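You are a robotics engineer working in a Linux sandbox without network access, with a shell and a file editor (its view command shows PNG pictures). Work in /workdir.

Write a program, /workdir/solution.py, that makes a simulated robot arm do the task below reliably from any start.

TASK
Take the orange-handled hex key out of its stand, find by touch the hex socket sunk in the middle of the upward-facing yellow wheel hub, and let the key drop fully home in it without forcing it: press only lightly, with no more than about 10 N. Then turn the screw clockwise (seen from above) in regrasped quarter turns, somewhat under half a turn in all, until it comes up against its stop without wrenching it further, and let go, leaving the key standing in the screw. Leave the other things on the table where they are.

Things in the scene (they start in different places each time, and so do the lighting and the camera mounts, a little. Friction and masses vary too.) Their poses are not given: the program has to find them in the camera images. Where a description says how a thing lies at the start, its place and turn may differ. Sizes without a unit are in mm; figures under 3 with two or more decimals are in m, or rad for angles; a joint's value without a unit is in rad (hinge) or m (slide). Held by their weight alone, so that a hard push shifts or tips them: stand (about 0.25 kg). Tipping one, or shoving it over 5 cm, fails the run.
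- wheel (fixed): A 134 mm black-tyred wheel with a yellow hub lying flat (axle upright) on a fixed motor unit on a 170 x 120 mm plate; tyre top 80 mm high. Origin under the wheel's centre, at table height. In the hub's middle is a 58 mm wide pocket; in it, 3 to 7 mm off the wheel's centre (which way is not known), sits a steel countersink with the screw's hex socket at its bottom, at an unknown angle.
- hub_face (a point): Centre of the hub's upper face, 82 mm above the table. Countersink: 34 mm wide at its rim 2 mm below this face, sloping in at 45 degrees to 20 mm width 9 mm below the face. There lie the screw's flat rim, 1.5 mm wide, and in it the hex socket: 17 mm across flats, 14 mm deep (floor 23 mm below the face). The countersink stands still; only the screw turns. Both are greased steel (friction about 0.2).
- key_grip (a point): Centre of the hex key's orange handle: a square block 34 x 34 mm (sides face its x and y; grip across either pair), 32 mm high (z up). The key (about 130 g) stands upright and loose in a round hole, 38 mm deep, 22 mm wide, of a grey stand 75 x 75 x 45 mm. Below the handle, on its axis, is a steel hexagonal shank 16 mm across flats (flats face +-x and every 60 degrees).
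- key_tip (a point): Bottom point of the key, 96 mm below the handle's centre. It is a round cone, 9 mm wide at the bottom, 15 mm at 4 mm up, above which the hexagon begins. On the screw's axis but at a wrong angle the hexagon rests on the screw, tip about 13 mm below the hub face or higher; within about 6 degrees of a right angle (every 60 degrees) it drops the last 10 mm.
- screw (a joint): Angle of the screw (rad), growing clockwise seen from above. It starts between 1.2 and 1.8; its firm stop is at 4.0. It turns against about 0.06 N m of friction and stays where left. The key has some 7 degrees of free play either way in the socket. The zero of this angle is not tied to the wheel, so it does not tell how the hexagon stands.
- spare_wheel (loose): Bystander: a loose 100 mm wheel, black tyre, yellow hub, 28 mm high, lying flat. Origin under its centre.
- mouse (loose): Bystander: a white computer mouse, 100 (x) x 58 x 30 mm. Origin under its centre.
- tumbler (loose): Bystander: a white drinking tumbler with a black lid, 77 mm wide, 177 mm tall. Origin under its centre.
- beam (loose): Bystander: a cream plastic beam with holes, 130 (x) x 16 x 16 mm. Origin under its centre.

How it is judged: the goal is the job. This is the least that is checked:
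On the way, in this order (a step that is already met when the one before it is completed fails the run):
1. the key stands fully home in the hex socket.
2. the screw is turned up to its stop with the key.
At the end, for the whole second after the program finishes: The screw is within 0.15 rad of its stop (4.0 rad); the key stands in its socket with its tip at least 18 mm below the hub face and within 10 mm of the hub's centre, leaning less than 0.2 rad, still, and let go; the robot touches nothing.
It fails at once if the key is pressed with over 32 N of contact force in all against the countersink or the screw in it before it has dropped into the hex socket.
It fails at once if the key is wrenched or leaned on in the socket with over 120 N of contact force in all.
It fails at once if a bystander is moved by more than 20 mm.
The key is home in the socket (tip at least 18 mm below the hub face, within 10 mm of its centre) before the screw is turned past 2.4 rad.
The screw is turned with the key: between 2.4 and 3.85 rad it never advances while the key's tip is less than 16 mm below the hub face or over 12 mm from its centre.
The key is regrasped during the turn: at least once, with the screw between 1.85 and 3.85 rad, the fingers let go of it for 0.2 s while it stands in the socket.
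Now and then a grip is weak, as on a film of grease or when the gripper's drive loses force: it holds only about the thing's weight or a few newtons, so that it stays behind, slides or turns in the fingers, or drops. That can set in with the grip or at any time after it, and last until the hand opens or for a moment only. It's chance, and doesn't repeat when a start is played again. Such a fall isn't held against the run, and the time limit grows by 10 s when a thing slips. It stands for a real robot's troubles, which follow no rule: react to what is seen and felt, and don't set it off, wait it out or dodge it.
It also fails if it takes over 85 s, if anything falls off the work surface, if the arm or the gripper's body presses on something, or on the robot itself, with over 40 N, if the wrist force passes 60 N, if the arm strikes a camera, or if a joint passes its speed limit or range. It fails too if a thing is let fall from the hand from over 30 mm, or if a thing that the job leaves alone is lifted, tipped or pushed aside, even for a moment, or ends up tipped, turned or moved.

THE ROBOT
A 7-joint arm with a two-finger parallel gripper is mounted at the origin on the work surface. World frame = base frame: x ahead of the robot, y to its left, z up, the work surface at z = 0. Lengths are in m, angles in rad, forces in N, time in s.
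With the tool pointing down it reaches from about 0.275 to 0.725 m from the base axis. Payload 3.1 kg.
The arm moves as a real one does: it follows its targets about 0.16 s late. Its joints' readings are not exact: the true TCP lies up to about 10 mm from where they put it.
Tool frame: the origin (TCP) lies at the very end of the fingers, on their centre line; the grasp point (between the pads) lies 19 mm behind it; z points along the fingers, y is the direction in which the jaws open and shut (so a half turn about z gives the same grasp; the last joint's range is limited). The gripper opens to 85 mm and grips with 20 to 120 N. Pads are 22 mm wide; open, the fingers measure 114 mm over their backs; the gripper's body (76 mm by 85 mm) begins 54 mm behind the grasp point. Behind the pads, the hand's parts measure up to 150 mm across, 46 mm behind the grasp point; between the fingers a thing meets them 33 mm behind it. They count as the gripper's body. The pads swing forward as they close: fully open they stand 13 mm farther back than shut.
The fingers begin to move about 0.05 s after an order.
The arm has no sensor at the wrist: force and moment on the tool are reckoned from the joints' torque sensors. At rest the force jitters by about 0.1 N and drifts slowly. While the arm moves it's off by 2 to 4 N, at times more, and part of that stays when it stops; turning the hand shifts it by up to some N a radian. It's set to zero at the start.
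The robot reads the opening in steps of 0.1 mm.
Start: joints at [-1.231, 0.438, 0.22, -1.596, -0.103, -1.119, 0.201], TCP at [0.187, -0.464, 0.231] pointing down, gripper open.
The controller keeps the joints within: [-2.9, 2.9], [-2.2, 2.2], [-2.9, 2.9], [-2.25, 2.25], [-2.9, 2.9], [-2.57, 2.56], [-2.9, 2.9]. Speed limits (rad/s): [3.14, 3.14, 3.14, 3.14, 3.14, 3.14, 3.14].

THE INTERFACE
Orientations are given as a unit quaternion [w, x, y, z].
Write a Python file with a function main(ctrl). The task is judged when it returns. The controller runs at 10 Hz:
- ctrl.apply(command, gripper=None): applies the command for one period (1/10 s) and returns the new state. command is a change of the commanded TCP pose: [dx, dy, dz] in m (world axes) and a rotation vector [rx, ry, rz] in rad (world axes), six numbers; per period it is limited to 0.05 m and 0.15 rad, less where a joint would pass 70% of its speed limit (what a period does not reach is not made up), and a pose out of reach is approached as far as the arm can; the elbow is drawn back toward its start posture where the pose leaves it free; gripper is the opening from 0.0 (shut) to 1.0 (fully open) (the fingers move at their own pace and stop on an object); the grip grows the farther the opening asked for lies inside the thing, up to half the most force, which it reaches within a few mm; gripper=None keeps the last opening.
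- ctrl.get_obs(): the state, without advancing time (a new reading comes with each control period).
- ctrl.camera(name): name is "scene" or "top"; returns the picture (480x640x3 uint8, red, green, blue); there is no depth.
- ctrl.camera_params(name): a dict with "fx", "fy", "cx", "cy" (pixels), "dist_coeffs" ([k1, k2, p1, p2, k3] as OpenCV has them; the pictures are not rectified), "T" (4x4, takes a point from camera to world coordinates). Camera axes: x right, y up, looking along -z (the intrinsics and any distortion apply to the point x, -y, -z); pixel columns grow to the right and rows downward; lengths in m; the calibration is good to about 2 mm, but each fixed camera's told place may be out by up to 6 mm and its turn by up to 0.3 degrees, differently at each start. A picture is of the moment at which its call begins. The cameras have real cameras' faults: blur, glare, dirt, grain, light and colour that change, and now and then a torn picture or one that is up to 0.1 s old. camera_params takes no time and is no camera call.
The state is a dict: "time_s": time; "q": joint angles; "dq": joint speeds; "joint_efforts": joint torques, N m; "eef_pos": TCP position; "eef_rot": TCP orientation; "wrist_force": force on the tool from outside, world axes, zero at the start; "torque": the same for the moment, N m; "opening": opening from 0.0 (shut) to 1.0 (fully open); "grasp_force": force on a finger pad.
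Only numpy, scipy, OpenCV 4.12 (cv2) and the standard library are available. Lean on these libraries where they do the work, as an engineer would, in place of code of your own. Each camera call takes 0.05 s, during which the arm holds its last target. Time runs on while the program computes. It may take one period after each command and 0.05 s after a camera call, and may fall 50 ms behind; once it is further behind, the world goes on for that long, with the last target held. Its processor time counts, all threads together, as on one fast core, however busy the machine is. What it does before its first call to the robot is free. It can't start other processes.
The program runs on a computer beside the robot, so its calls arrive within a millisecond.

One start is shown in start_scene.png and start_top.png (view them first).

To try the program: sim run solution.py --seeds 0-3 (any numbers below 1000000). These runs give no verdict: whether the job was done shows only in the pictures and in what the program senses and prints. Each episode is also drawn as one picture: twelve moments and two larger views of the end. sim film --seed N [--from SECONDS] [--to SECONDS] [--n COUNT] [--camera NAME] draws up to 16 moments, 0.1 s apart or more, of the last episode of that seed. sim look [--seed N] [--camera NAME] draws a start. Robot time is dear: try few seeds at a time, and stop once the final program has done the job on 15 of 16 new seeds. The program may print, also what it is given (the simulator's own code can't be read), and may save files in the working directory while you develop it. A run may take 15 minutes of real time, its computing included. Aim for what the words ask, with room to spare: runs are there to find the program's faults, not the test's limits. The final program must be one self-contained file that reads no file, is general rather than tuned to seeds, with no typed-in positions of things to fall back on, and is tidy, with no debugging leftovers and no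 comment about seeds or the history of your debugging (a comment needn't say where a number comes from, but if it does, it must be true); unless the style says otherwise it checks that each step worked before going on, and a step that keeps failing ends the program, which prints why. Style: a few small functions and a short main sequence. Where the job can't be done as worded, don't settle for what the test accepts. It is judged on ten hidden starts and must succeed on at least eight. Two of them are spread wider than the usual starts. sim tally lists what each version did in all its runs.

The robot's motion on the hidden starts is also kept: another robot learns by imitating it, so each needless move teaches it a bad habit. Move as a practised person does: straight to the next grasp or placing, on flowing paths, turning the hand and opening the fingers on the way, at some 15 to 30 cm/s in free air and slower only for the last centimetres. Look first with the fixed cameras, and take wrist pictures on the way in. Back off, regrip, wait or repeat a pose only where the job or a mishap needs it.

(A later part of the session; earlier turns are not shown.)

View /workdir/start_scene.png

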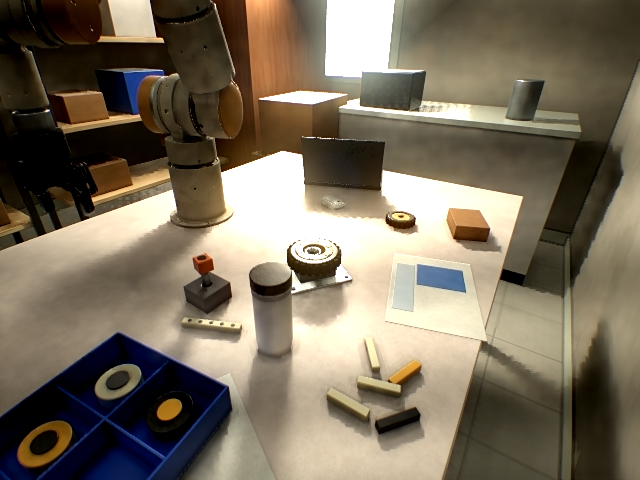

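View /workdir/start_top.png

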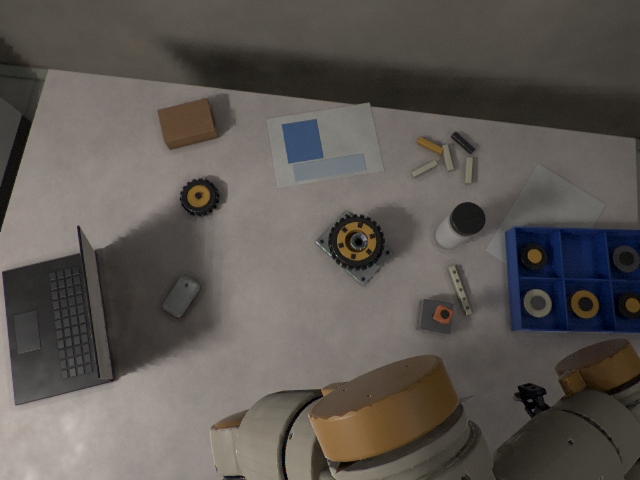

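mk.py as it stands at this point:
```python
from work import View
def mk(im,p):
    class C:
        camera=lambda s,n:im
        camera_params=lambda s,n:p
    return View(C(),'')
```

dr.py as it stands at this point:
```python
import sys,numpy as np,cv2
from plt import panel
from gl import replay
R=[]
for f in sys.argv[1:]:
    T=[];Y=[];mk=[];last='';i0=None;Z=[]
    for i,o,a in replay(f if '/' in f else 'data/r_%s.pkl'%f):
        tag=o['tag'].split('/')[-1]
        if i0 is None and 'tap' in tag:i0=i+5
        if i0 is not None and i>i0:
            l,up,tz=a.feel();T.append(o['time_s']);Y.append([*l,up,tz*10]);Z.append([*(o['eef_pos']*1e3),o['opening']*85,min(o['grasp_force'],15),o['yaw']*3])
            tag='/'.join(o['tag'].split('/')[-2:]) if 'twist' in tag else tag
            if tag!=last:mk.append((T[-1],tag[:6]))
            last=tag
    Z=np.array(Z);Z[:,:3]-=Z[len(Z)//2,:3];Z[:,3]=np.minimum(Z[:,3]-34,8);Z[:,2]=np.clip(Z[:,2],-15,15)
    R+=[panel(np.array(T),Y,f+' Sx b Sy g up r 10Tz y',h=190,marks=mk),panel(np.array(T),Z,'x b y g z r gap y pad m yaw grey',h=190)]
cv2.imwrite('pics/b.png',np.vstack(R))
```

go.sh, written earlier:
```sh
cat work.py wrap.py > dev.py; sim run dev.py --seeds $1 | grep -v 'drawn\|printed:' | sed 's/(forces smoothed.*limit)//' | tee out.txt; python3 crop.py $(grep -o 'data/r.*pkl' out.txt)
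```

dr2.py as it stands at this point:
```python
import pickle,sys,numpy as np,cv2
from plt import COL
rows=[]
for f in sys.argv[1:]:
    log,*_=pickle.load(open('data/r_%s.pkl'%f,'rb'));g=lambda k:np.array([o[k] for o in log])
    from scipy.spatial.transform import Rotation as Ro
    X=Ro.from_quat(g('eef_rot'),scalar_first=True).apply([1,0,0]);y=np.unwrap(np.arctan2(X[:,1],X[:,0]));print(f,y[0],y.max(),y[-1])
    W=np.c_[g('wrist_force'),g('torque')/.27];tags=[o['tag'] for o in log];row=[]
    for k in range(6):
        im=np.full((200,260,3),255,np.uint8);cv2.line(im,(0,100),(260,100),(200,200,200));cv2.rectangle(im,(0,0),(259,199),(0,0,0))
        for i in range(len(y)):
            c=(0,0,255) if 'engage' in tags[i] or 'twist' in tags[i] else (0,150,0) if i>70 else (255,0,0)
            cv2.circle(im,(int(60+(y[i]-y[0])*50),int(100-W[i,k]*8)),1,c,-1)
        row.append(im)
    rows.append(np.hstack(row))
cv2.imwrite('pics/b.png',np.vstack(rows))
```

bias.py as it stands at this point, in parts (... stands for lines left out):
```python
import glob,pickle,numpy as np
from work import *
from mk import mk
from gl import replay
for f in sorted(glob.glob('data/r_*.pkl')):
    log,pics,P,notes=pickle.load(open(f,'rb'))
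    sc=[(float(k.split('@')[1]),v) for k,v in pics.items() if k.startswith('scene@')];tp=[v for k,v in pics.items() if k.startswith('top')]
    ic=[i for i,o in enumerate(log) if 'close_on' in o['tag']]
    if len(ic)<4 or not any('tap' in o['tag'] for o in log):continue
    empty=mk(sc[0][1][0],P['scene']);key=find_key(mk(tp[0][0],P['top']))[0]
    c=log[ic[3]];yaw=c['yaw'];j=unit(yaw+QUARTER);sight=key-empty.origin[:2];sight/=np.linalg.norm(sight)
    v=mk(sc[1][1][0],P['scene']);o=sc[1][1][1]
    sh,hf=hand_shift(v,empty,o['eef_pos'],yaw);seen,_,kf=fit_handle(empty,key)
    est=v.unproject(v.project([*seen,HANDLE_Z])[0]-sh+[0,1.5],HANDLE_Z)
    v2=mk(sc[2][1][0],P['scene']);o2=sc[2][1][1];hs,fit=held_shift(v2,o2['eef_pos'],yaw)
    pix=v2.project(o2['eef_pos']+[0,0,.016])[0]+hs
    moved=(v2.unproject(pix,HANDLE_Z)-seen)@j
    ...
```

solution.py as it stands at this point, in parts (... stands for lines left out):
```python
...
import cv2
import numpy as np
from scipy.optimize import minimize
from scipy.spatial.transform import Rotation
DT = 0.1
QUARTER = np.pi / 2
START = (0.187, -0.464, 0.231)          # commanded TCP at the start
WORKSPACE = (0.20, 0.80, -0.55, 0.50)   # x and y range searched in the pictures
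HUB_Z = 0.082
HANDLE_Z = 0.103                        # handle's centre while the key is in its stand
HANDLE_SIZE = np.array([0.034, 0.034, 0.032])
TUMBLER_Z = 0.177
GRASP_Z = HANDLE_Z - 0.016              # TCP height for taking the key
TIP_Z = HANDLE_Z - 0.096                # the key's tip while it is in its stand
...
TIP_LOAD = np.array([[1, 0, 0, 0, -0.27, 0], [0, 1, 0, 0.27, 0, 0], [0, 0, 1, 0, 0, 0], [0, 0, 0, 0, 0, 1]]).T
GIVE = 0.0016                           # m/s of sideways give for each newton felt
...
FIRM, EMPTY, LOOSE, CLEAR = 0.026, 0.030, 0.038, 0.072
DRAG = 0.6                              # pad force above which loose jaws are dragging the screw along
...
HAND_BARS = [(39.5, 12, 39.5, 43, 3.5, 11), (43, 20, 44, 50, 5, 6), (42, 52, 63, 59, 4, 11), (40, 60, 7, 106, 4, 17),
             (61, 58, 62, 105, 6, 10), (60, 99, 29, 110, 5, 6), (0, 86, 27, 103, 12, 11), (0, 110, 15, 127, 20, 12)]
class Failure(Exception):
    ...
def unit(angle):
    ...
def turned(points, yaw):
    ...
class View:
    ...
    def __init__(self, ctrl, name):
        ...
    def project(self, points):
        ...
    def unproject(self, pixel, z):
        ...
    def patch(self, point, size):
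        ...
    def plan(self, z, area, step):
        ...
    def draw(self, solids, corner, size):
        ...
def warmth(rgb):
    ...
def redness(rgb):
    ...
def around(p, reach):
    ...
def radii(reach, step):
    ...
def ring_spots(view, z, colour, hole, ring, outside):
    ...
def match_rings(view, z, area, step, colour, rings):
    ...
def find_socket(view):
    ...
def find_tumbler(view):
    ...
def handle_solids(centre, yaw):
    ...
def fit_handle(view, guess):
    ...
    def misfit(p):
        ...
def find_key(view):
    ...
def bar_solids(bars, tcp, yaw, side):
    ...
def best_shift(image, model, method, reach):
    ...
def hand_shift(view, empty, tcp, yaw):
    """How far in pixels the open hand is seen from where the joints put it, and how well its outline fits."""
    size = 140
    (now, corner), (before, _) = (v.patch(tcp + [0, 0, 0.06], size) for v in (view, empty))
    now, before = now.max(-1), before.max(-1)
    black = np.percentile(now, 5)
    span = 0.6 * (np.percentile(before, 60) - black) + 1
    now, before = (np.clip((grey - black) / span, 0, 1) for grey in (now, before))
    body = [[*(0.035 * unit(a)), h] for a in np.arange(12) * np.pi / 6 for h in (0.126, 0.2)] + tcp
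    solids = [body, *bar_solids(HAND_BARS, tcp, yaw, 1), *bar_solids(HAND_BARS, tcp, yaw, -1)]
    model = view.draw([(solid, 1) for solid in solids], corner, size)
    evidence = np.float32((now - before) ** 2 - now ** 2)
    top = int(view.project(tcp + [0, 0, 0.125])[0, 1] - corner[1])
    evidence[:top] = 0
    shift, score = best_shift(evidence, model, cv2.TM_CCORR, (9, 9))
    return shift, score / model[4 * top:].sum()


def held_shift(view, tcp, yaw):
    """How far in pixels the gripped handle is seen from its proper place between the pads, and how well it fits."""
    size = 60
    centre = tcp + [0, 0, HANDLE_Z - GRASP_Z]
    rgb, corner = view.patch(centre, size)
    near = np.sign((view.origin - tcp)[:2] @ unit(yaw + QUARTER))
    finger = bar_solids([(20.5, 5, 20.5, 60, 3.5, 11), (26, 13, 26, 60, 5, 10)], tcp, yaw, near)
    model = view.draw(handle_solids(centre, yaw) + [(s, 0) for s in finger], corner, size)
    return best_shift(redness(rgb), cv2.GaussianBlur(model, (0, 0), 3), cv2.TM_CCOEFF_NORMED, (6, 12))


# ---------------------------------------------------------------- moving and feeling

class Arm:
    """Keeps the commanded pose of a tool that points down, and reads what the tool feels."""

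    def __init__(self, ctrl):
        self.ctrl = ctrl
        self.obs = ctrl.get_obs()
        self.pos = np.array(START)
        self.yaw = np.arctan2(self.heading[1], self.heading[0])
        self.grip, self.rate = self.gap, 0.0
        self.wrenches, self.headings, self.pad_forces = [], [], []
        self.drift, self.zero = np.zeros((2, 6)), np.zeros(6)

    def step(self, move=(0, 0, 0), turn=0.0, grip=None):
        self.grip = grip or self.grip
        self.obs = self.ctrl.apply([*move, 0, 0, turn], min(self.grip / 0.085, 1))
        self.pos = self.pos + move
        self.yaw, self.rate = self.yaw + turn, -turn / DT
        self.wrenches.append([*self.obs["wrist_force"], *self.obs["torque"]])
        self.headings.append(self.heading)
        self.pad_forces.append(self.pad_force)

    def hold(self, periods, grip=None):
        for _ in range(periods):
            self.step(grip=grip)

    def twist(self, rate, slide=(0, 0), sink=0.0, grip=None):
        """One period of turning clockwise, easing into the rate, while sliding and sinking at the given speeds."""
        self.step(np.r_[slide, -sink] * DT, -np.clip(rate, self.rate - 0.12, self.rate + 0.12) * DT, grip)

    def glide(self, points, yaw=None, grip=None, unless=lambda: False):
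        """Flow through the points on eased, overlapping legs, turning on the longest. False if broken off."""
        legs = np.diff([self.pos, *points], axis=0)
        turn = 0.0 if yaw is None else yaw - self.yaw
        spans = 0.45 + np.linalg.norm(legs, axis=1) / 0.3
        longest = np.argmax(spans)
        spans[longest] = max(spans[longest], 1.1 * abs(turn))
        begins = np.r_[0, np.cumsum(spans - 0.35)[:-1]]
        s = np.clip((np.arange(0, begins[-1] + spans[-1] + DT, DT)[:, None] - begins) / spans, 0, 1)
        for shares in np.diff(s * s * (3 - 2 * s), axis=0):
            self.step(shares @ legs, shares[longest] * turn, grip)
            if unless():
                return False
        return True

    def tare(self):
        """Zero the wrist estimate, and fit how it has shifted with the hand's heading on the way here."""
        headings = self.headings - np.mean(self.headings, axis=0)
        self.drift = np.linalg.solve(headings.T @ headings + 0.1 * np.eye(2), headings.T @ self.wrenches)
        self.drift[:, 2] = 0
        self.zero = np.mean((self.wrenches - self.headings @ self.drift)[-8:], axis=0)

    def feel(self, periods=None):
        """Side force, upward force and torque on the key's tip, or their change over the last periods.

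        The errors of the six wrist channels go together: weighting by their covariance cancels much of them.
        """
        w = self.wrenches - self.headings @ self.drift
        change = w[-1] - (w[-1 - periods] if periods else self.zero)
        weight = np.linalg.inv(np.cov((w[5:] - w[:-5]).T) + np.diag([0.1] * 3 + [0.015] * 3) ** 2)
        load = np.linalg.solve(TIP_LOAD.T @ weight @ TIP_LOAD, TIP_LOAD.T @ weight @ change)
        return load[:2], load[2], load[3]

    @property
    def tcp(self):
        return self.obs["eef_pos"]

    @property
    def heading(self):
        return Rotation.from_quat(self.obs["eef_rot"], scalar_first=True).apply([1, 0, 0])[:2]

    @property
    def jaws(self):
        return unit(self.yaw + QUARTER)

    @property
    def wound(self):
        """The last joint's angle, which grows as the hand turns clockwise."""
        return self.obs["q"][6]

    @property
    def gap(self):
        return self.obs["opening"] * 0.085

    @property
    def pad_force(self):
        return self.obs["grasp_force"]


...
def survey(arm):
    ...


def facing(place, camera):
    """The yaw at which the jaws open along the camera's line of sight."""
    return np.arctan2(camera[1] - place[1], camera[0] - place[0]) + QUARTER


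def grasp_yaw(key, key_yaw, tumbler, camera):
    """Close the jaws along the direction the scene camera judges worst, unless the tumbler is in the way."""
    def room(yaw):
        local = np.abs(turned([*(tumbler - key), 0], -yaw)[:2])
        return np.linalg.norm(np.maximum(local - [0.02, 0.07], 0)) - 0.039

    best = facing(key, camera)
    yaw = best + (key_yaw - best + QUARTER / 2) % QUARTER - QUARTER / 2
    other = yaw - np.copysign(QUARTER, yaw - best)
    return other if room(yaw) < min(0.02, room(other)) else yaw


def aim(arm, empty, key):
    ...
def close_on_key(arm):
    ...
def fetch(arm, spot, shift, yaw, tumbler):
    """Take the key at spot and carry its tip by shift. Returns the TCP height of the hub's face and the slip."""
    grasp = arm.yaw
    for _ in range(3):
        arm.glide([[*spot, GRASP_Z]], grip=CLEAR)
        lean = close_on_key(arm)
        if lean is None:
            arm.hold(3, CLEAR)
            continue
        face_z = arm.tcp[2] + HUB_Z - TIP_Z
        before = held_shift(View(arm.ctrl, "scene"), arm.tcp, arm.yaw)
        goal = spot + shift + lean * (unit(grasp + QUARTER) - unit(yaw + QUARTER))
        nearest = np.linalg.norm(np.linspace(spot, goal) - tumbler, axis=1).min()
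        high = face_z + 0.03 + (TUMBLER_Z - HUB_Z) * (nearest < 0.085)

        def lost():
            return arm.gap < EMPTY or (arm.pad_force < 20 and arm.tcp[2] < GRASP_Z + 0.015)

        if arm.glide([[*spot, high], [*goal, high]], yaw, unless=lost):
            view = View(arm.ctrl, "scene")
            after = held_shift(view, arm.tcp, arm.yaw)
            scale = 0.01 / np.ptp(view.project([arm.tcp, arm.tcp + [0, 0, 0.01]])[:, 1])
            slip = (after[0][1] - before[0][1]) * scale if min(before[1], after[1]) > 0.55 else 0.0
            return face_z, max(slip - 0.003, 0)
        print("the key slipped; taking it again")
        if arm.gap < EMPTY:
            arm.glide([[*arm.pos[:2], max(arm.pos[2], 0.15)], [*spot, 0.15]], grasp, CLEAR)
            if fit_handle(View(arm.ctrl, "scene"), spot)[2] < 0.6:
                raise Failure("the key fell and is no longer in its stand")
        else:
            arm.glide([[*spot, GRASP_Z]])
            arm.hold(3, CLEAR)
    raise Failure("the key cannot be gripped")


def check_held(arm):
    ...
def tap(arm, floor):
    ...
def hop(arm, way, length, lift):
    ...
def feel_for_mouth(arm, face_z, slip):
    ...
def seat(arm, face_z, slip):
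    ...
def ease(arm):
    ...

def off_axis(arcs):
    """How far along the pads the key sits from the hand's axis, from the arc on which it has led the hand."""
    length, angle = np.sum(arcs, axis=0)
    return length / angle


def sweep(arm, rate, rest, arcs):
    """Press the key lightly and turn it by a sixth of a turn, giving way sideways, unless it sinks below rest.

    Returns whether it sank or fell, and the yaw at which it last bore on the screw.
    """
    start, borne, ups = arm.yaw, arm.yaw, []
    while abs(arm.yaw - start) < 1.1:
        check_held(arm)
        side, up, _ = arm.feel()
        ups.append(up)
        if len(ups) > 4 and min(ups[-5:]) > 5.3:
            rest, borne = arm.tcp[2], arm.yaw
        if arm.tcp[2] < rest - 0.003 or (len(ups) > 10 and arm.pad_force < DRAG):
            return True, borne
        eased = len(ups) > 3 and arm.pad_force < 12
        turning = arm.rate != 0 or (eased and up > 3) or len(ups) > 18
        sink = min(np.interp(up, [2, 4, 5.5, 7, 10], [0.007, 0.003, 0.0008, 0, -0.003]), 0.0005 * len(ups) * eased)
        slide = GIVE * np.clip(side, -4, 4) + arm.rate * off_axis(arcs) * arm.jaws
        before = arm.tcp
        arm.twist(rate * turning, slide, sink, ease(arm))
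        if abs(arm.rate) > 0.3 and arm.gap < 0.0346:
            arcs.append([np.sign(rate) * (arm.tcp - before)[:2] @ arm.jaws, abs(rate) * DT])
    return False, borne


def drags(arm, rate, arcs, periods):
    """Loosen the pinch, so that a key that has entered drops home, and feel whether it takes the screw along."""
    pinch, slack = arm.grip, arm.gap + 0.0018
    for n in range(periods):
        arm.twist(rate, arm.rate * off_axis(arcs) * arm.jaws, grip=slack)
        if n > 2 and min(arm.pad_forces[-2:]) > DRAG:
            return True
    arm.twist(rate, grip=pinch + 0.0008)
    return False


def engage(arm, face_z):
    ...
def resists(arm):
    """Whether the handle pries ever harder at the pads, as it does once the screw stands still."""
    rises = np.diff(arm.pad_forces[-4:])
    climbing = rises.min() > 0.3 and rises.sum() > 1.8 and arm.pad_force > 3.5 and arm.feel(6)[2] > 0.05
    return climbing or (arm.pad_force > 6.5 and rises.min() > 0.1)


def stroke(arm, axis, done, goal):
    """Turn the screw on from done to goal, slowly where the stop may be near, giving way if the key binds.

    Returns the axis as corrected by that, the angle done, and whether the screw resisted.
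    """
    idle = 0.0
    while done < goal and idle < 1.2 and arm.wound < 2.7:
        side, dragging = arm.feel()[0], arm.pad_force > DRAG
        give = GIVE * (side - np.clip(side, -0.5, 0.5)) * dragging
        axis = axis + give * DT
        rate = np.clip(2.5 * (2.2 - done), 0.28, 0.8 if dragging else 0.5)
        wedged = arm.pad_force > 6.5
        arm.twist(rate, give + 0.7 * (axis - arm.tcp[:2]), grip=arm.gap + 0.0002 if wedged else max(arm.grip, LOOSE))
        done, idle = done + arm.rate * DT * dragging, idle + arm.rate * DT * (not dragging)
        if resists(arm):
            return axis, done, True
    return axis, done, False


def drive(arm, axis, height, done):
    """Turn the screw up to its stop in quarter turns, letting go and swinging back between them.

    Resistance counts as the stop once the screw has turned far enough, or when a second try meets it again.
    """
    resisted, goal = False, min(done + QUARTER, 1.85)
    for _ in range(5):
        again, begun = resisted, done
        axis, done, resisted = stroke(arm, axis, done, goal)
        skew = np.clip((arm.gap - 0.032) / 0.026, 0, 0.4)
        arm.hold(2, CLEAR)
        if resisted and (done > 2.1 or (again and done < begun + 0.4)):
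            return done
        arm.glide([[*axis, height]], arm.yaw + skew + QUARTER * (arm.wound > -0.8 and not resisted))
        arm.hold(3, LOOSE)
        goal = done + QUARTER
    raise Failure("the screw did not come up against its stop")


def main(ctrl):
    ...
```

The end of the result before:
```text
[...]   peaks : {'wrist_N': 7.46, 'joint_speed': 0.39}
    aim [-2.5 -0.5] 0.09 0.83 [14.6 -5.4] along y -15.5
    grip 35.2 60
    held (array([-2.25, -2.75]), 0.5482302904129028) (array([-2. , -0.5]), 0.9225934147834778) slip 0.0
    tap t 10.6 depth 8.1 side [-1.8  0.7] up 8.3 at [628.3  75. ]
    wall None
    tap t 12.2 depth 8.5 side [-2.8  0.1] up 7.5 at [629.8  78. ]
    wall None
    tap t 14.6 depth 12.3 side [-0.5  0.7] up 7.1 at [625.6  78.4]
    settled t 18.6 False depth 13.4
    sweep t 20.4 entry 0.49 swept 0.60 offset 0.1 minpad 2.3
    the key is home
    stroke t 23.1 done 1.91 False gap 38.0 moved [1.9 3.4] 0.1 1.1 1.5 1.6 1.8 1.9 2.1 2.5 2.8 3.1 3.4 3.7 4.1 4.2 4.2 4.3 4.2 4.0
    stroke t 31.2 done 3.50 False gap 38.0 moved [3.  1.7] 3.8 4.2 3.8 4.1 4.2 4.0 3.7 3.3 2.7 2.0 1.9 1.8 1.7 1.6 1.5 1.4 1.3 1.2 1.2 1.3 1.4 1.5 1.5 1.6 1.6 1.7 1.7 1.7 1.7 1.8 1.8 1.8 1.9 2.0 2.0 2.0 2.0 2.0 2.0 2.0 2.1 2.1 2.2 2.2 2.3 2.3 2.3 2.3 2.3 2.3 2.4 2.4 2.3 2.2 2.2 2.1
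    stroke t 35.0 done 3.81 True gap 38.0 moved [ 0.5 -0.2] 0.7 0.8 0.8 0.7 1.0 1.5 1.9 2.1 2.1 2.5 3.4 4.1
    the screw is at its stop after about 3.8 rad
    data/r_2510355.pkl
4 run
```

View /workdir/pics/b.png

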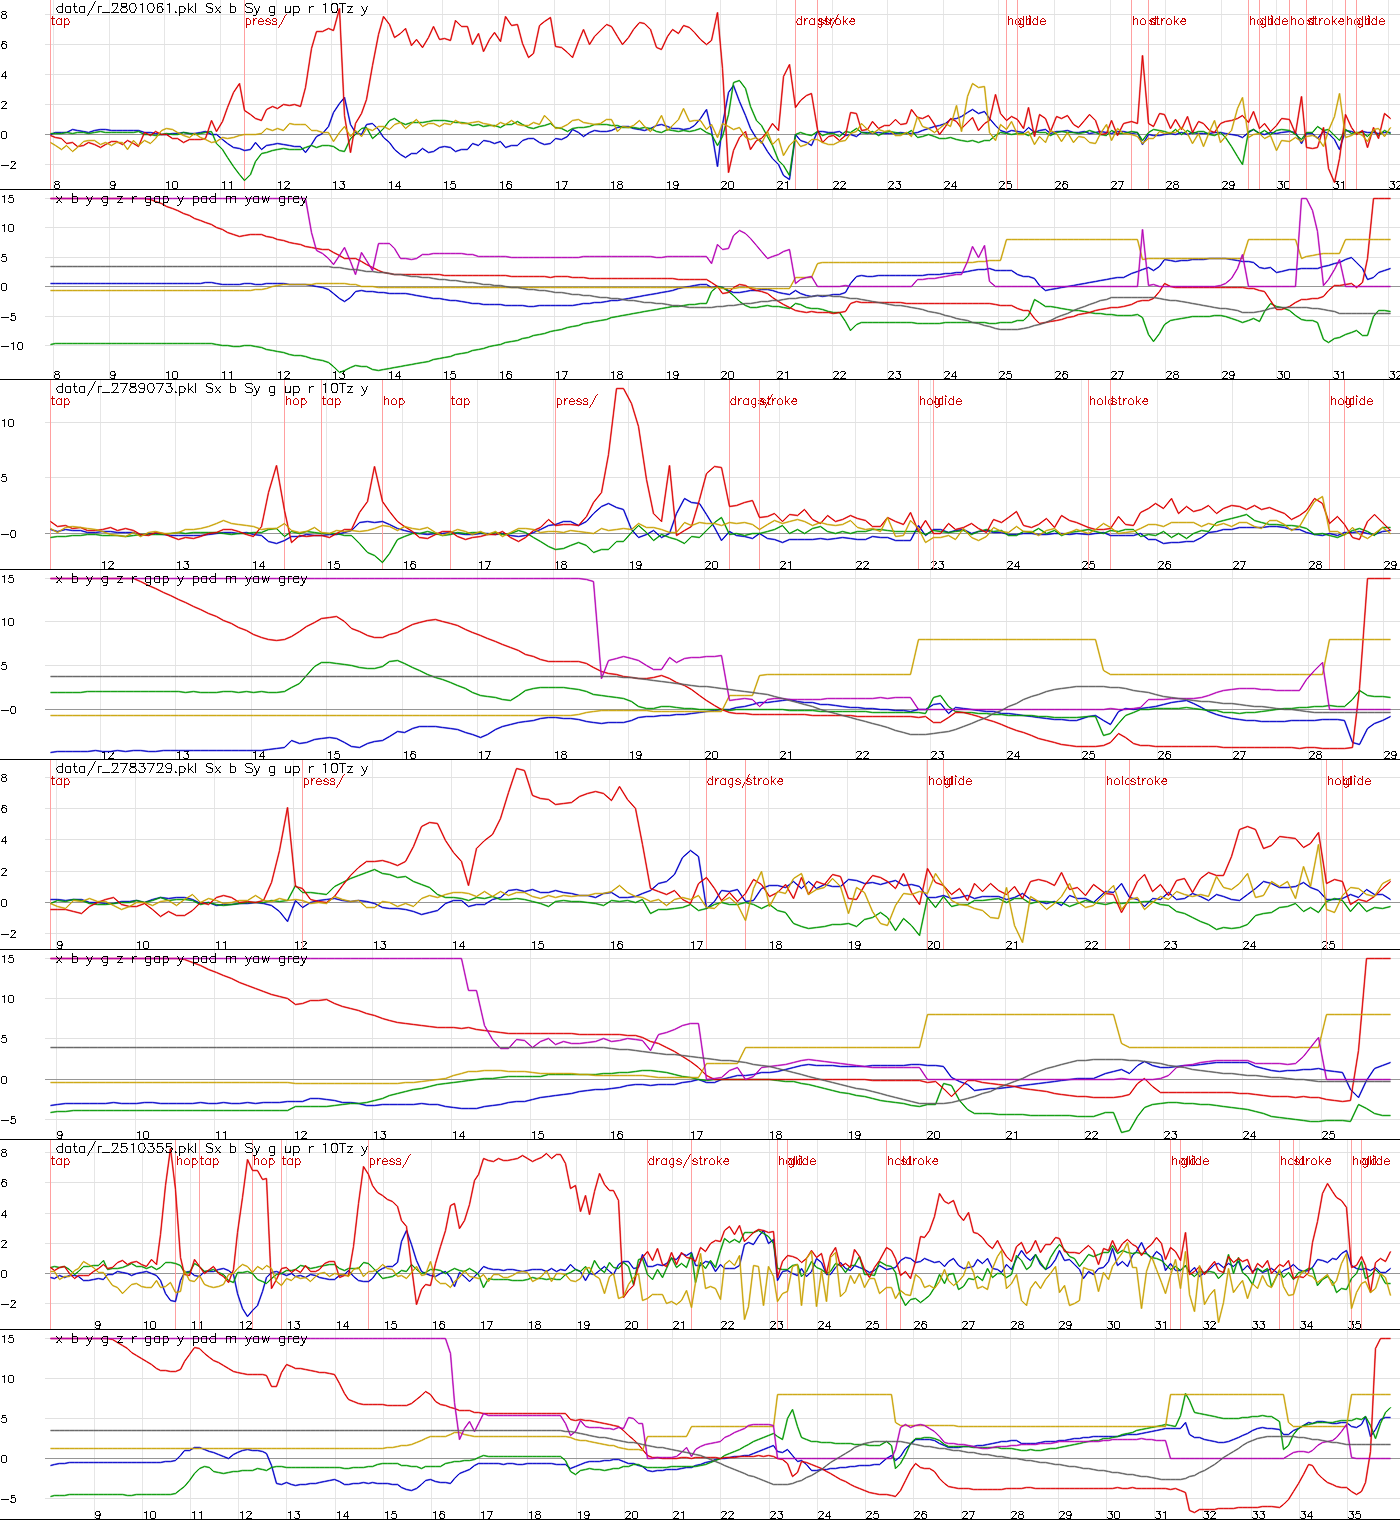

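```bash
cd /workdir && python3 - <<'E'
import pickle,numpy as np,cv2
from work import *
from mk import mk
rows=[]
for f in ('2510355','2801061'):
    log,pics,P,n=pickle.load(open('data/r_%s.pkl'%f,'rb'))
    sc=[v for k,v in pics.items() if k.startswith('scene@')];o=sc[1][1]
    e=mk(sc[0][0],P['scene']);v=mk(sc[1][0],P['scene']);tcp=o['eef_pos'];yaw=[l for l in log if 'close_on' in l['tag']][0]['yaw']
    (now,c),(bef,_)=(x.patch(tcp+[0,0,.06],140) for x in (v,e));sh,fit=hand_shift(v,e,tcp,yaw)
    m=v.draw([(s,1) for s in [*bar_solids(HAND_BARS,tcp,yaw,1),*bar_solids(HAND_BARS,tcp,yaw,-1)]],c-sh,140)
    big=lambda a:cv2.resize(np.uint8(255*(a/255)**.6),(560,560),interpolation=cv2.INTER_CUBIC)
    a=big(now);cv2.drawContours(a,cv2.findContours(np.uint8(m>0),cv2.RETR_LIST,1)[0],-1,(0,255,0),1)
    rows.append(np.hstack([big(bef),big(now),a]))
cv2.imwrite('pics/b.png',np.vstack(rows)[...,::-1])
E
```

View /workdir/pics/b.png

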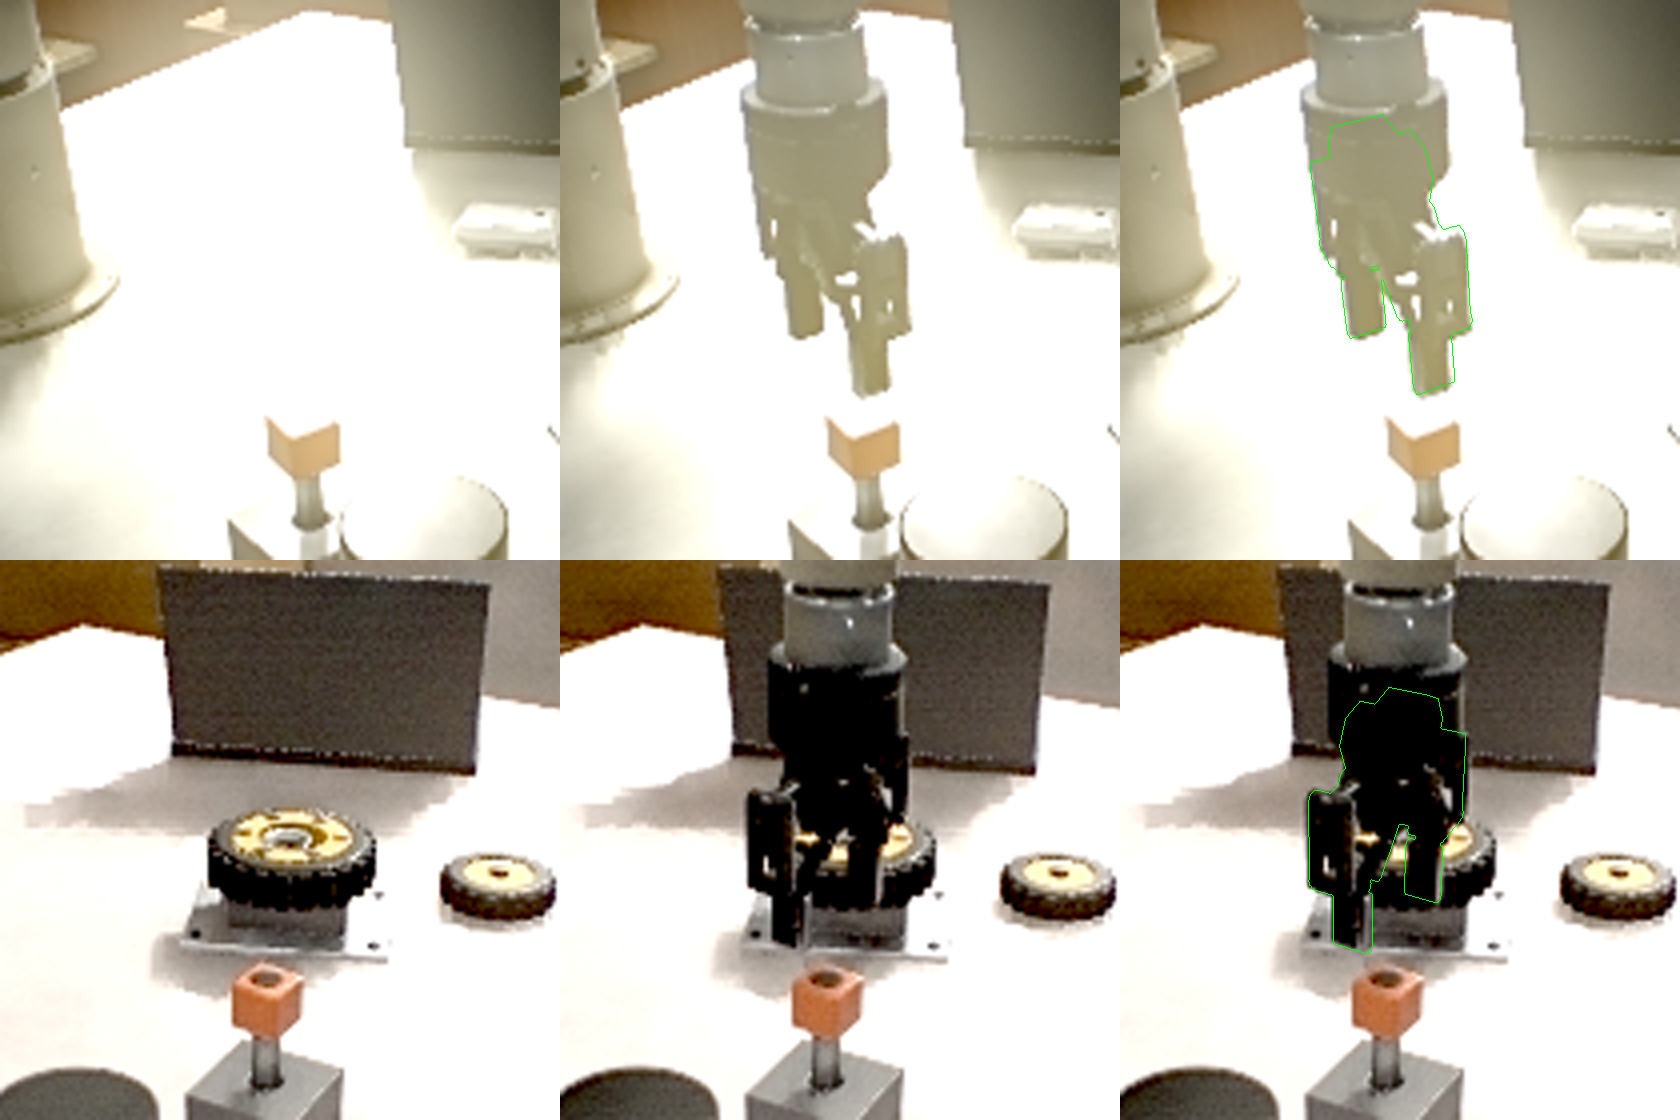

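```bash
cd /workdir && sed -i 's/c=log\[ic\[3\]\]/c=log[ic[5] if len(ic)>5 else ic[-1]]/' bias.py && python3 bias.py | cut -c1-75 > b0.txt; python3 - <<'E'
s=open('work.py').read()
def rep(a,b):
    global s
    assert a in s,a
    s=s.replace(a,b)
def block(a,b,new):
    global s
    i=s.index(a);j=s.index(b,i) if b else len(s);s=s[:i]+new+s[j:]
rep('''    now, before = now.max(-1), before.max(-1)
    black = np.percentile(now, 5)
    span = 0.6 * (np.percentile(before, 60) - black) + 1
    now, before = (np.clip((grey - black) / span, 0, 1) for grey in (now, before))
''','')
rep('''    evidence = np.float32((now''','''    now, before = now.max(-1), before.max(-1)
    black = np.percentile(now[model[2::4, 2::4] > 0], 30)
    span = 0.6 * abs(np.percentile(before, 60) - black) + 1
    now, before = (np.clip((grey - black) / span, 0, 1) for grey in (now, before))
    evidence = np.float32((now''')
rep("np.interp(arm.pad_force, [0, 3, 5, 20, 40, 60], [-0.5, -0.2, 0, 0.3, 0.3, 0]) / 1000","np.interp(arm.pad_force + arm.wedged, [1, 2, 5, 20, 40, 60], [-0.5, -0.15, 0, 0.3, 0.3, 0]) / 1000")
rep("arm.pad_force < 8 and arm.gap < 0.0345","arm.pad_force < 8 and not arm.wedged")
rep('''    @property
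    def pad_force(self):''','''    @property
    def wedged(self):
        """Whether the jaws stand wider than the handle does when it sits straight between them."""
        return self.gap > HANDLE_SIZE[1] + 0.0005

    @property
    def pad_force(self):''')
block("def sweep(","def drags(",'''def sweep(arm, rate, arcs):
    """Turn the pressed key by a sixth of a turn. If it sinks, returns the yaw at which it last bore on the screw."""
    start, floor, bearing = arm.yaw, arm.tcp[2] - 0.004, []
    rest, borne, lightened = arm.tcp[2], arm.yaw, False
    while abs(arm.yaw - start) < 1.1:
        before = arm.tcp
        bearing.append(press(arm, rate, off_axis(arcs)))
        if len(bearing) > 3:
            arcs.append([np.sign(arm.rate) * (arm.tcp - before)[:2] @ arm.jaws, abs(arm.rate) * DT])
        up = arm.feel()[1]
        lightened |= up < 3
        if up < 8 and arm.tcp[2] < (max(floor, rest - 0.0025) if lightened else floor):
            return borne
        if up > 8 or (up > 5.3 and all(bearing[-5:])):
            rest, borne, lightened = arm.tcp[2], arm.yaw, False
    return None


''')
rep("    return climbing or (arm.pad_force > 6.5 and rises.min() > 0.1)","    return climbing or (arm.pad_force > 6 and rises[-2:].min() > 0.4)")
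rep("give = GIVE * (side - np.clip","give = 2 * GIVE * (side - np.clip")
rep('''        wedged = arm.pad_force > 6.5
        arm.twist(rate, give + 0.7 * (axis - arm.tcp[:2]), grip=arm.gap + 0.0002 if wedged else max(arm.grip, LOOSE))''','''        grip = arm.gap + 0.0002 if arm.pad_force > 6.5 else max(arm.grip, LOOSE)
        arm.twist(rate, give + 0.7 * (axis - arm.tcp[:2]), grip=grip)''')
rep("    for _ in range(3):\n        arm.glide([[*spot, GRASP_Z]], grip=CLEAR)","    for _ in range(5):\n        arm.glide([[*spot, GRASP_Z]], grip=CLEAR)")
open('work.py','w').write(s)
E
python3 bias.py | cut -c1-75 > b1.txt; paste b0.txt b1.txt | awk '{print $1,$3,$9,$13," | ",$25,$29, $0}' | cut -c1-40; sed -n '/^def fetch/,/^def check_held/p' work.py
```

```text
2475893 34.6 -2.5 0.76  |  tcp 0.93 2475
2510355 35.2 -13.7 0.09  |  tcp 0.83 251
2534949 33.8 -0.9 0.82  |  tcp 0.89 2534
2539520 35.0 -2.6 0.80  |  tcp 0.92 2539
2564866 34.0 -6.4 0.79  |  tcp 0.90 2564
2568992 34.3 0.8 0.44  |  tcp 0.90 25689
2574431 33.7 11.8 0.70  |  tcp 0.90 2574
2661212 35.0 -4.2 0.83  |  tcp 0.94 2661
2671879 35.0 -2.8 0.51  |  tcp 0.81 2671
2776881 35.4 -4.6 0.69  |  tcp 0.89 2776
2783729 33.6 1.4 0.56  |  tcp 0.83 27837
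2784861 34.7 5.5 0.83  |  tcp 0.87 27848
2789073 33.8 6.3 0.86  |  tcp 0.72 27890
2801061 33.3 -1.1 0.32  |  tcp 0.94 2801
2808206 33.8 0.8 0.61  |  tcp 0.89 28082
2833400 33.3 4.9 0.58  |  tcp 0.91 28334
2836532 33.2 -5.5 0.68  |  tcp 0.74 2836
2845454 34.5 -13.8 0.74  |  tcp 0.91 284
def fetch(arm, spot, shift, yaw, tumbler):
    """Take the key at spot and carry its tip by shift. Returns the TCP height of the hub's face and the slip."""
    grasp, goal = arm.yaw, spot + shift
    for _ in range(5):
        arm.glide([[*spot, GRASP_Z]], grip=CLEAR)
        if not close_on_key(arm):
            arm.hold(3, CLEAR)
            continue
        face_z = arm.tcp[2] + HUB_Z - TIP_Z
        before = held_shift(View(arm.ctrl, "scene"), arm.tcp, arm.yaw)
        nearest = np.linalg.norm(np.linspace(spot, goal) - tumbler, axis=1).min()
        high = face_z + 0.03 + (TUMBLER_Z - HUB_Z) * (nearest < 0.085)

        def lost():
            return arm.gap < EMPTY or (arm.pad_force < 20 and arm.tcp[2] < GRASP_Z + 0.015)

        if arm.glide([[*spot, high], [*goal, high]], yaw, unless=lost):
            view = View(arm.ctrl, "scene")
            after = held_shift(view, arm.tcp, arm.yaw)
            scale = 0.01 / np.ptp(view.project([arm.tcp, arm.tcp + [0, 0, 0.01]])[:, 1])
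            slip = (after[0][1] - before[0][1]) * scale if min(before[1], after[1]) > 0.55 else 0.0
            print("held", before, after, "slip %.1f" % (slip * 1e3)) #D
            return face_z, max(slip - 0.003, 0)
        print("the key slipped; taking it again")
        if arm.gap < EMPTY:
            arm.glide([[*arm.pos[:2], max(arm.pos[2], 0.15)], [*spot, 0.15]], grasp, CLEAR)
            if fit_handle(View(arm.ctrl, "scene"), spot)[2] < 0.6:
                raise Failure("the key fell and is no longer in its stand")
        else:
            arm.glide([[*spot, GRASP_Z]])
            arm.hold(3, CLEAR)
    raise Failure("the key cannot be gripped")


def check_held(arm):
```

```bash
cd /workdir && cat b1.txt; python3 - <<'E'
s=open('work.py').read()
def rep(a,b):
    global s
    assert a in s,a
    s=s.replace(a,b)
def block(a,b,new):
    global s
    i=s.index(a);j=s.index(b,i) if b else len(s);s=s[:i]+new+s[j:]
block("def fetch(","def check_held(",'''def carry(arm, goal, yaw, high):
    """Lift the gripped key and take it to goal. Returns how far it was seen to slip, or None if the grip failed."""
    def failing():
        return arm.gap < EMPTY or (arm.pad_force < 20 and arm.tcp[2] < GRASP_Z + 0.015)

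    before, fit_before = held_shift(View(arm.ctrl, "scene"), arm.tcp, arm.yaw)
    if not arm.glide([[*arm.pos[:2], high], [*goal, high]], yaw, unless=failing):
        return None
    view = View(arm.ctrl, "scene")
    after, fit_after = held_shift(view, arm.tcp, arm.yaw)
    pixel = 0.01 / np.ptp(view.project([arm.tcp, arm.tcp + [0, 0, 0.01]])[:, 1])
    print("held", before, after, "%.2f %.2f" % (fit_before, fit_after)) #D
    return max((after[1] - before[1] - 1) * pixel, 0) if min(fit_before, fit_after) > 0.55 else 0.0


def start_over(arm, spot, yaw):
    """After a failed grip, bring the opened jaws back around the key in its stand."""
    if arm.gap > EMPTY:
        arm.glide([[*spot, GRASP_Z]], yaw)
        arm.hold(2, 0.056)
        return
    arm.glide([[*arm.pos[:2], max(arm.pos[2], 0.15)], [*spot, 0.15]], yaw, CLEAR)
    _, key_yaw, fit = fit_handle(View(arm.ctrl, "scene"), spot)
    if fit < 0.6:
        raise Failure("the key fell and is no longer in its stand")
    arm.glide([[*spot, GRASP_Z]], square_to(key_yaw, yaw))


def fetch(arm, spot, shift, yaw, tumbler):
    """Take the key at spot and carry it by shift. Returns the TCP height with its tip at the hub's face, and its slip."""
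    goal = spot + shift
    over_tumbler = np.linalg.norm(np.linspace(spot, goal) - tumbler, axis=1).min() < 0.085
    arm.glide([[*spot, GRASP_Z]])
    for _ in range(5):
        if close_on_key(arm):
            grasp, face_z = arm.yaw, arm.tcp[2] + HUB_Z - TIP_Z
            slip = carry(arm, goal, yaw, face_z + 0.03 + (TUMBLER_Z - HUB_Z) * over_tumbler)
            if slip is not None:
                return face_z, slip
        else:
            grasp = arm.yaw
        print("the grip failed; taking the key again")
        start_over(arm, spot, grasp)
    raise Failure("the key cannot be gripped")


''')
rep('''        if close_on_key(arm):
            grasp, face_z = arm.yaw, arm.tcp[2] + HUB_Z - TIP_Z
''','''        grasp = arm.yaw
        if close_on_key(arm):
            face_z = arm.tcp[2] + HUB_Z - TIP_Z
''')
rep('''        else:
            grasp = arm.yaw
''','')
rep('''    arm.glide([[*arm.pos[:2], max(arm.pos[2], 0.15)], [*spot, 0.15]], yaw, CLEAR)
''','''    arm.glide([[*arm.pos[:2], max(arm.pos[2], 0.15)], [*spot, 0.15]], yaw, CLEAR)
    arm.hold(2)
''')
rep("    yaw = best + (key_yaw - best + QUARTER / 2) % QUARTER - QUARTER / 2\n","    yaw = square_to(key_yaw, best)\n")
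rep("def grasp_yaw(",'''def square_to(key_yaw, near):
    """The nearest yaw at which the jaws are square to the handle."""
    return near + (key_yaw - near + QUARTER / 2) % QUARTER - QUARTER / 2


def grasp_yaw(''')
rep("Returns the TCP height with its tip at the hub's face, and its slip.","Returns the TCP height that puts its tip at hub level, and its slip.")
open('work.py','w').write(s)
E
sh go.sh 19,22,23,24 ; python3 dr.py $(grep -o 'data/r.*pkl' out.txt)
```

View /workdir/pics/b.png

```text
2475893 gap 34.6 |D| 5.1 cos 0.93 est  -2.5 tcp  -0.7 fit 0.76 0.93 moved  
2510355 gap 35.2 |D| 7.2 cos 0.90 est -10.1 tcp  -0.2 fit 0.68 0.83 moved  
2534949 gap 33.8 |D| 2.6 cos 0.89 est  -0.9 tcp   2.1 fit 0.82 0.89 moved  
2539520 gap 35.0 |D| 6.5 cos 0.96 est  -2.6 tcp  -1.2 fit 0.80 0.92 moved  
2564866 gap 34.0 |D| 2.9 cos 0.82 est  -6.4 tcp  -5.2 fit 0.79 0.90 moved  
2568992 gap 34.3 |D| 4.0 cos 0.95 est   0.8 tcp   0.5 fit 0.44 0.90 moved  
2574431 gap 33.7 |D| 2.2 cos 0.91 est  11.8 tcp   9.2 fit 0.70 0.90 moved  
2661212 gap 35.0 |D| 6.5 cos 0.98 est  -4.2 tcp  -2.4 fit 0.81 0.94 moved  
2671879 gap 35.0 |D| 6.5 cos 0.76 est  -2.8 tcp  -1.0 fit 0.51 0.81 moved  
2776881 gap 35.4 |D| 7.9 cos 0.99 est  -4.6 tcp  -2.7 fit 0.69 0.89 moved  
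2783729 gap 33.6 |D| 1.9 cos 0.84 est   1.4 tcp   0.1 fit 0.61 0.83 moved  
2784861 gap 34.7 |D| 5.4 cos 0.98 est   5.5 tcp   3.3 fit 0.83 0.87 moved  
2789073 gap 33.8 |D| 2.6 cos 0.89 est   6.3 tcp   5.4 fit 0.86 0.72 moved  
2801061 gap 33.3 |D| 0.8 cos 0.86 est  -1.1 tcp  -2.7 fit 0.32 0.94 moved  
2808206 gap 33.8 |D| 2.6 cos 0.91 est   0.8 tcp   0.9 fit 0.61 0.89 moved  
2833400 gap 33.3 |D| 0.8 cos 0.89 est   4.9 tcp   4.2 fit 0.58 0.91 moved  
2836532 gap 33.2 |D| 0.4 cos 0.17 est  -5.5 tcp  -5.4 fit 0.70 0.74 moved  
2845454 gap 34.5 |D| 4.7 cos 0.92 est -13.8 tcp  -9.8 fit 0.74 0.91 moved  
seed 19: ran (24.14 s, 0.09 s of it while the program computed)
  peaks : {'wrist_N': 7.9, 'joint_speed': 0.37}
    aim [-3.5   0.25] 0.32 0.94 [ 0.8 -2.9] along y -2.8
    grip 33.3 60
    held [-3.25 -1.  ] [-2.  -1.5] 0.94 0.91
    tap t 11.3 depth 12.8 side [-1.2 -3.5] up 4.6 at [442.2 172.6]
    settled t 12.6 False depth 14.5
    sweep t 14.0 entry 0.04 swept 0.46 offset -0.3 minpad 0.7
    the key is home
    stroke t 16.6 done 1.62 False gap 38.0 moved [-0.7  4.8] 0.1 1.0 1.4 1.5 1.5 1.5 1.7 1.9 2.0 2.0 2.0 1.9 1.9 1.8 1.8 1.8 1.7 1.7 1.7 1.7 1.7 1.8
    stroke t 21.9 done 2.56 True gap 38.0 moved [0.2 1.3] 1.0 0.1 0.4 0.8 1.6 1.5 1.5 1.4 1.4 1.4 1.4 1.3 1.3 1.2 1.4 1.5 1.5 1.6 1.8 1.9 2.0 2.1 2.2 2.1 2.8 3.9 5.1
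    the screw is at its stop after about 2.6 rad
    data/r_2801061.pkl
seed 22: ran (28.45 s, 0.1 s of it while the program computed)
  peaks : {'wrist_N': 11.59, 'joint_speed': 0.38}
    aim [-2.25  0.5 ] 0.67 0.83 [11.6 -2.4] along y -11.5
    grip 33.2 60
    held [-2.75 -1.  ] [-2.5  0. ] 0.65 0.93
    tap t 10.8 depth 9.8 side [-2.5  3.6] up 4.6 at [639.  74.]
    wall None
    tap t 12.8 depth 11.7 side [-1.1  0.5] up 7.4 at [637.6  76. ]
    settled t 14.3 False depth 12.4
    sweep t 16.2 entry 0.21 swept 0.63 offset 4.4 minpad 1.8
    the key is home
    stroke t 19.2 done 1.88 False gap 38.0 moved [-1.3  0.1] 0.0 0.2 1.3 1.6 1.8 1.9 1.9 2.0 2.0 2.0 2.0 2.0 2.0 2.0 2.0 2.0 2.0 2.0 1.9 1.9 1.9 1.9 1.9
    stroke t 26.2 done 3.05 True gap 38.0 moved [1.  0.1] 0.0 0.0 0.0 0.1 0.3 1.2 1.1 1.1 1.1 1.1 1.2 1.1 1.4 2.1 2.3 2.3 2.3 2.3 2.3 2.3 2.3 2.3 2.3 2.3 2.3 2.3 2.3 2.3 2.3 2.3 2.3 2.3 2.3 2.2 2.2 2.3 2.3 2.3 2.3 2.3 2.3 2.7 3.9 4.8
    the screw is at its stop after about 3.1 rad
    data/r_2510355.pkl
seed 23: ran (42.08 s, 0.18 s of it while the program computed)
  peaks : {'wrist_N': 9.75, 'joint_speed': 0.38}
    aim [-2.   0.5] 0.82 0.81 [-0.3 13.1] along y 4.5
    grip 35.7 60
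    held [-2.25 -1.  ] [-4.75  0.5 ] 0.67 0.72
    tap t 8.3 depth -1.3 side [-1.4  0.4] up 6.2 at [604.1 -21.9]
    tap t 10.2 depth -1.6 side [-1.2  0.5] up 7.6 at [604.3  -9.9]
    tap t 12.2 depth -1.6 side [ 0.1 -1.1] up 10.0 at [597.7 -32.6]
    tap t 15.4 depth 4.3 side [ 1.4 -3.2] up 3.6 at [615.9 -19.2]
    wall None
    tap t 18.2 depth 9.2 side [-0.5 -0.1] up 3.6 at [618.2 -25.7]
    wall None
    tap t 20.0 depth 8.7 side [-3.7  0.5] up 4.3 at [619.9 -27.7]
    wall None
    tap t 22.2 depth 10.0 side [-0.7  0.7] up 8.2 at [617.  -27.3]
    wall [ 0.99198903 -0.12632401]
    settled t 26.7 False depth 12.8
    sweep t 29.1 entry 0.18 swept 0.81 offset -0.8 minpad 0.0
    the key is home
    stroke t 32.3 done 1.87 False gap 38.0 moved [-0.7 -4.5] 0.0 0.1 1.0 1.4 1.5 1.8 2.3 2.7 3.1 3.0 3.1 3.0 2.9 2.8 2.8 2.9 2.9 3.0 3.1 3.2 3.1 3.0
    stroke t 35.0 done 1.88 True gap 38.2 moved [0.  0.5] 6.8
    stroke t 39.8 done 2.77 True gap 38.0 moved [0.3 0.4] 0.0 0.0 0.0 0.0 0.0 0.0 0.1 0.1 0.6 1.2 1.2 1.3 1.3 1.4 1.4 1.4 1.4 1.3 1.2 1.3 1.4 1.4 1.4 1.4 1.4 1.4 1.4 1.5 1.5 1.5 1.5 1.5 1.4 1.4 1.3 2.2 3.6 4.8
    the screw is at its stop after about 2.8 rad
    data/r_2692798.pkl
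seed 24: ran (30.53 s, 0.18 s of it while the program computed)
  peaks : {'wrist_N': 8.56, 'joint_speed': 0.38}
    aim [-2.  2.] 0.82 0.93 [11.5 -6.5] along y -12.5
    grip 33.2 61
    held [-2.5  1. ] [-3.25  2.25] 0.95 0.97
    tap t 11.5 depth 10.9 side [ 0.3 -0.3] up 7.7 at [ 6.048e+02 -1.000e-01]
    wall None
    tap t 13.2 depth 10.8 side [ 1.1 -3.5] up 7.1 at [605.8   2.9]
    wall None
    tap t 14.9 depth 11.0 side [-1.1  0.7] up 6.1 at [6.053e+02 6.000e-01]
    wall None
    tap t 16.4 depth 10.5 side [-2.6  4.7] up 5.9 at [607.2  -2.3]
    settled t 17.4 False depth 11.9
    sweep t 20.2 entry 0.18 swept 0.95 offset -5.0 minpad 1.0
    the key is home
    stroke t 23.0 done 1.77 False gap 38.0 moved [ 1.  -0.1] 0.0 0.2 1.1 1.3 1.5 1.6 1.7 1.7 1.7 1.7 1.7 1.7 1.7 1.7 1.7 1.6 1.6 1.7 1.8 1.8 1.8 1.8 1.8
    stroke t 28.3 done 2.55 True gap 38.0 moved [0.2 0.6] 0.0 0.0 0.0 0.0 0.2 1.1 1.1 1.1 1.1 1.3 1.4 1.5 1.4 1.4 1.5 1.9 2.2 2.3 2.4 2.4 2.4 2.4 2.4 2.4 3.6 4.7 5.6
    the screw is at its stop after about 2.5 rad
    data/r_2685488.pkl
4 run
```

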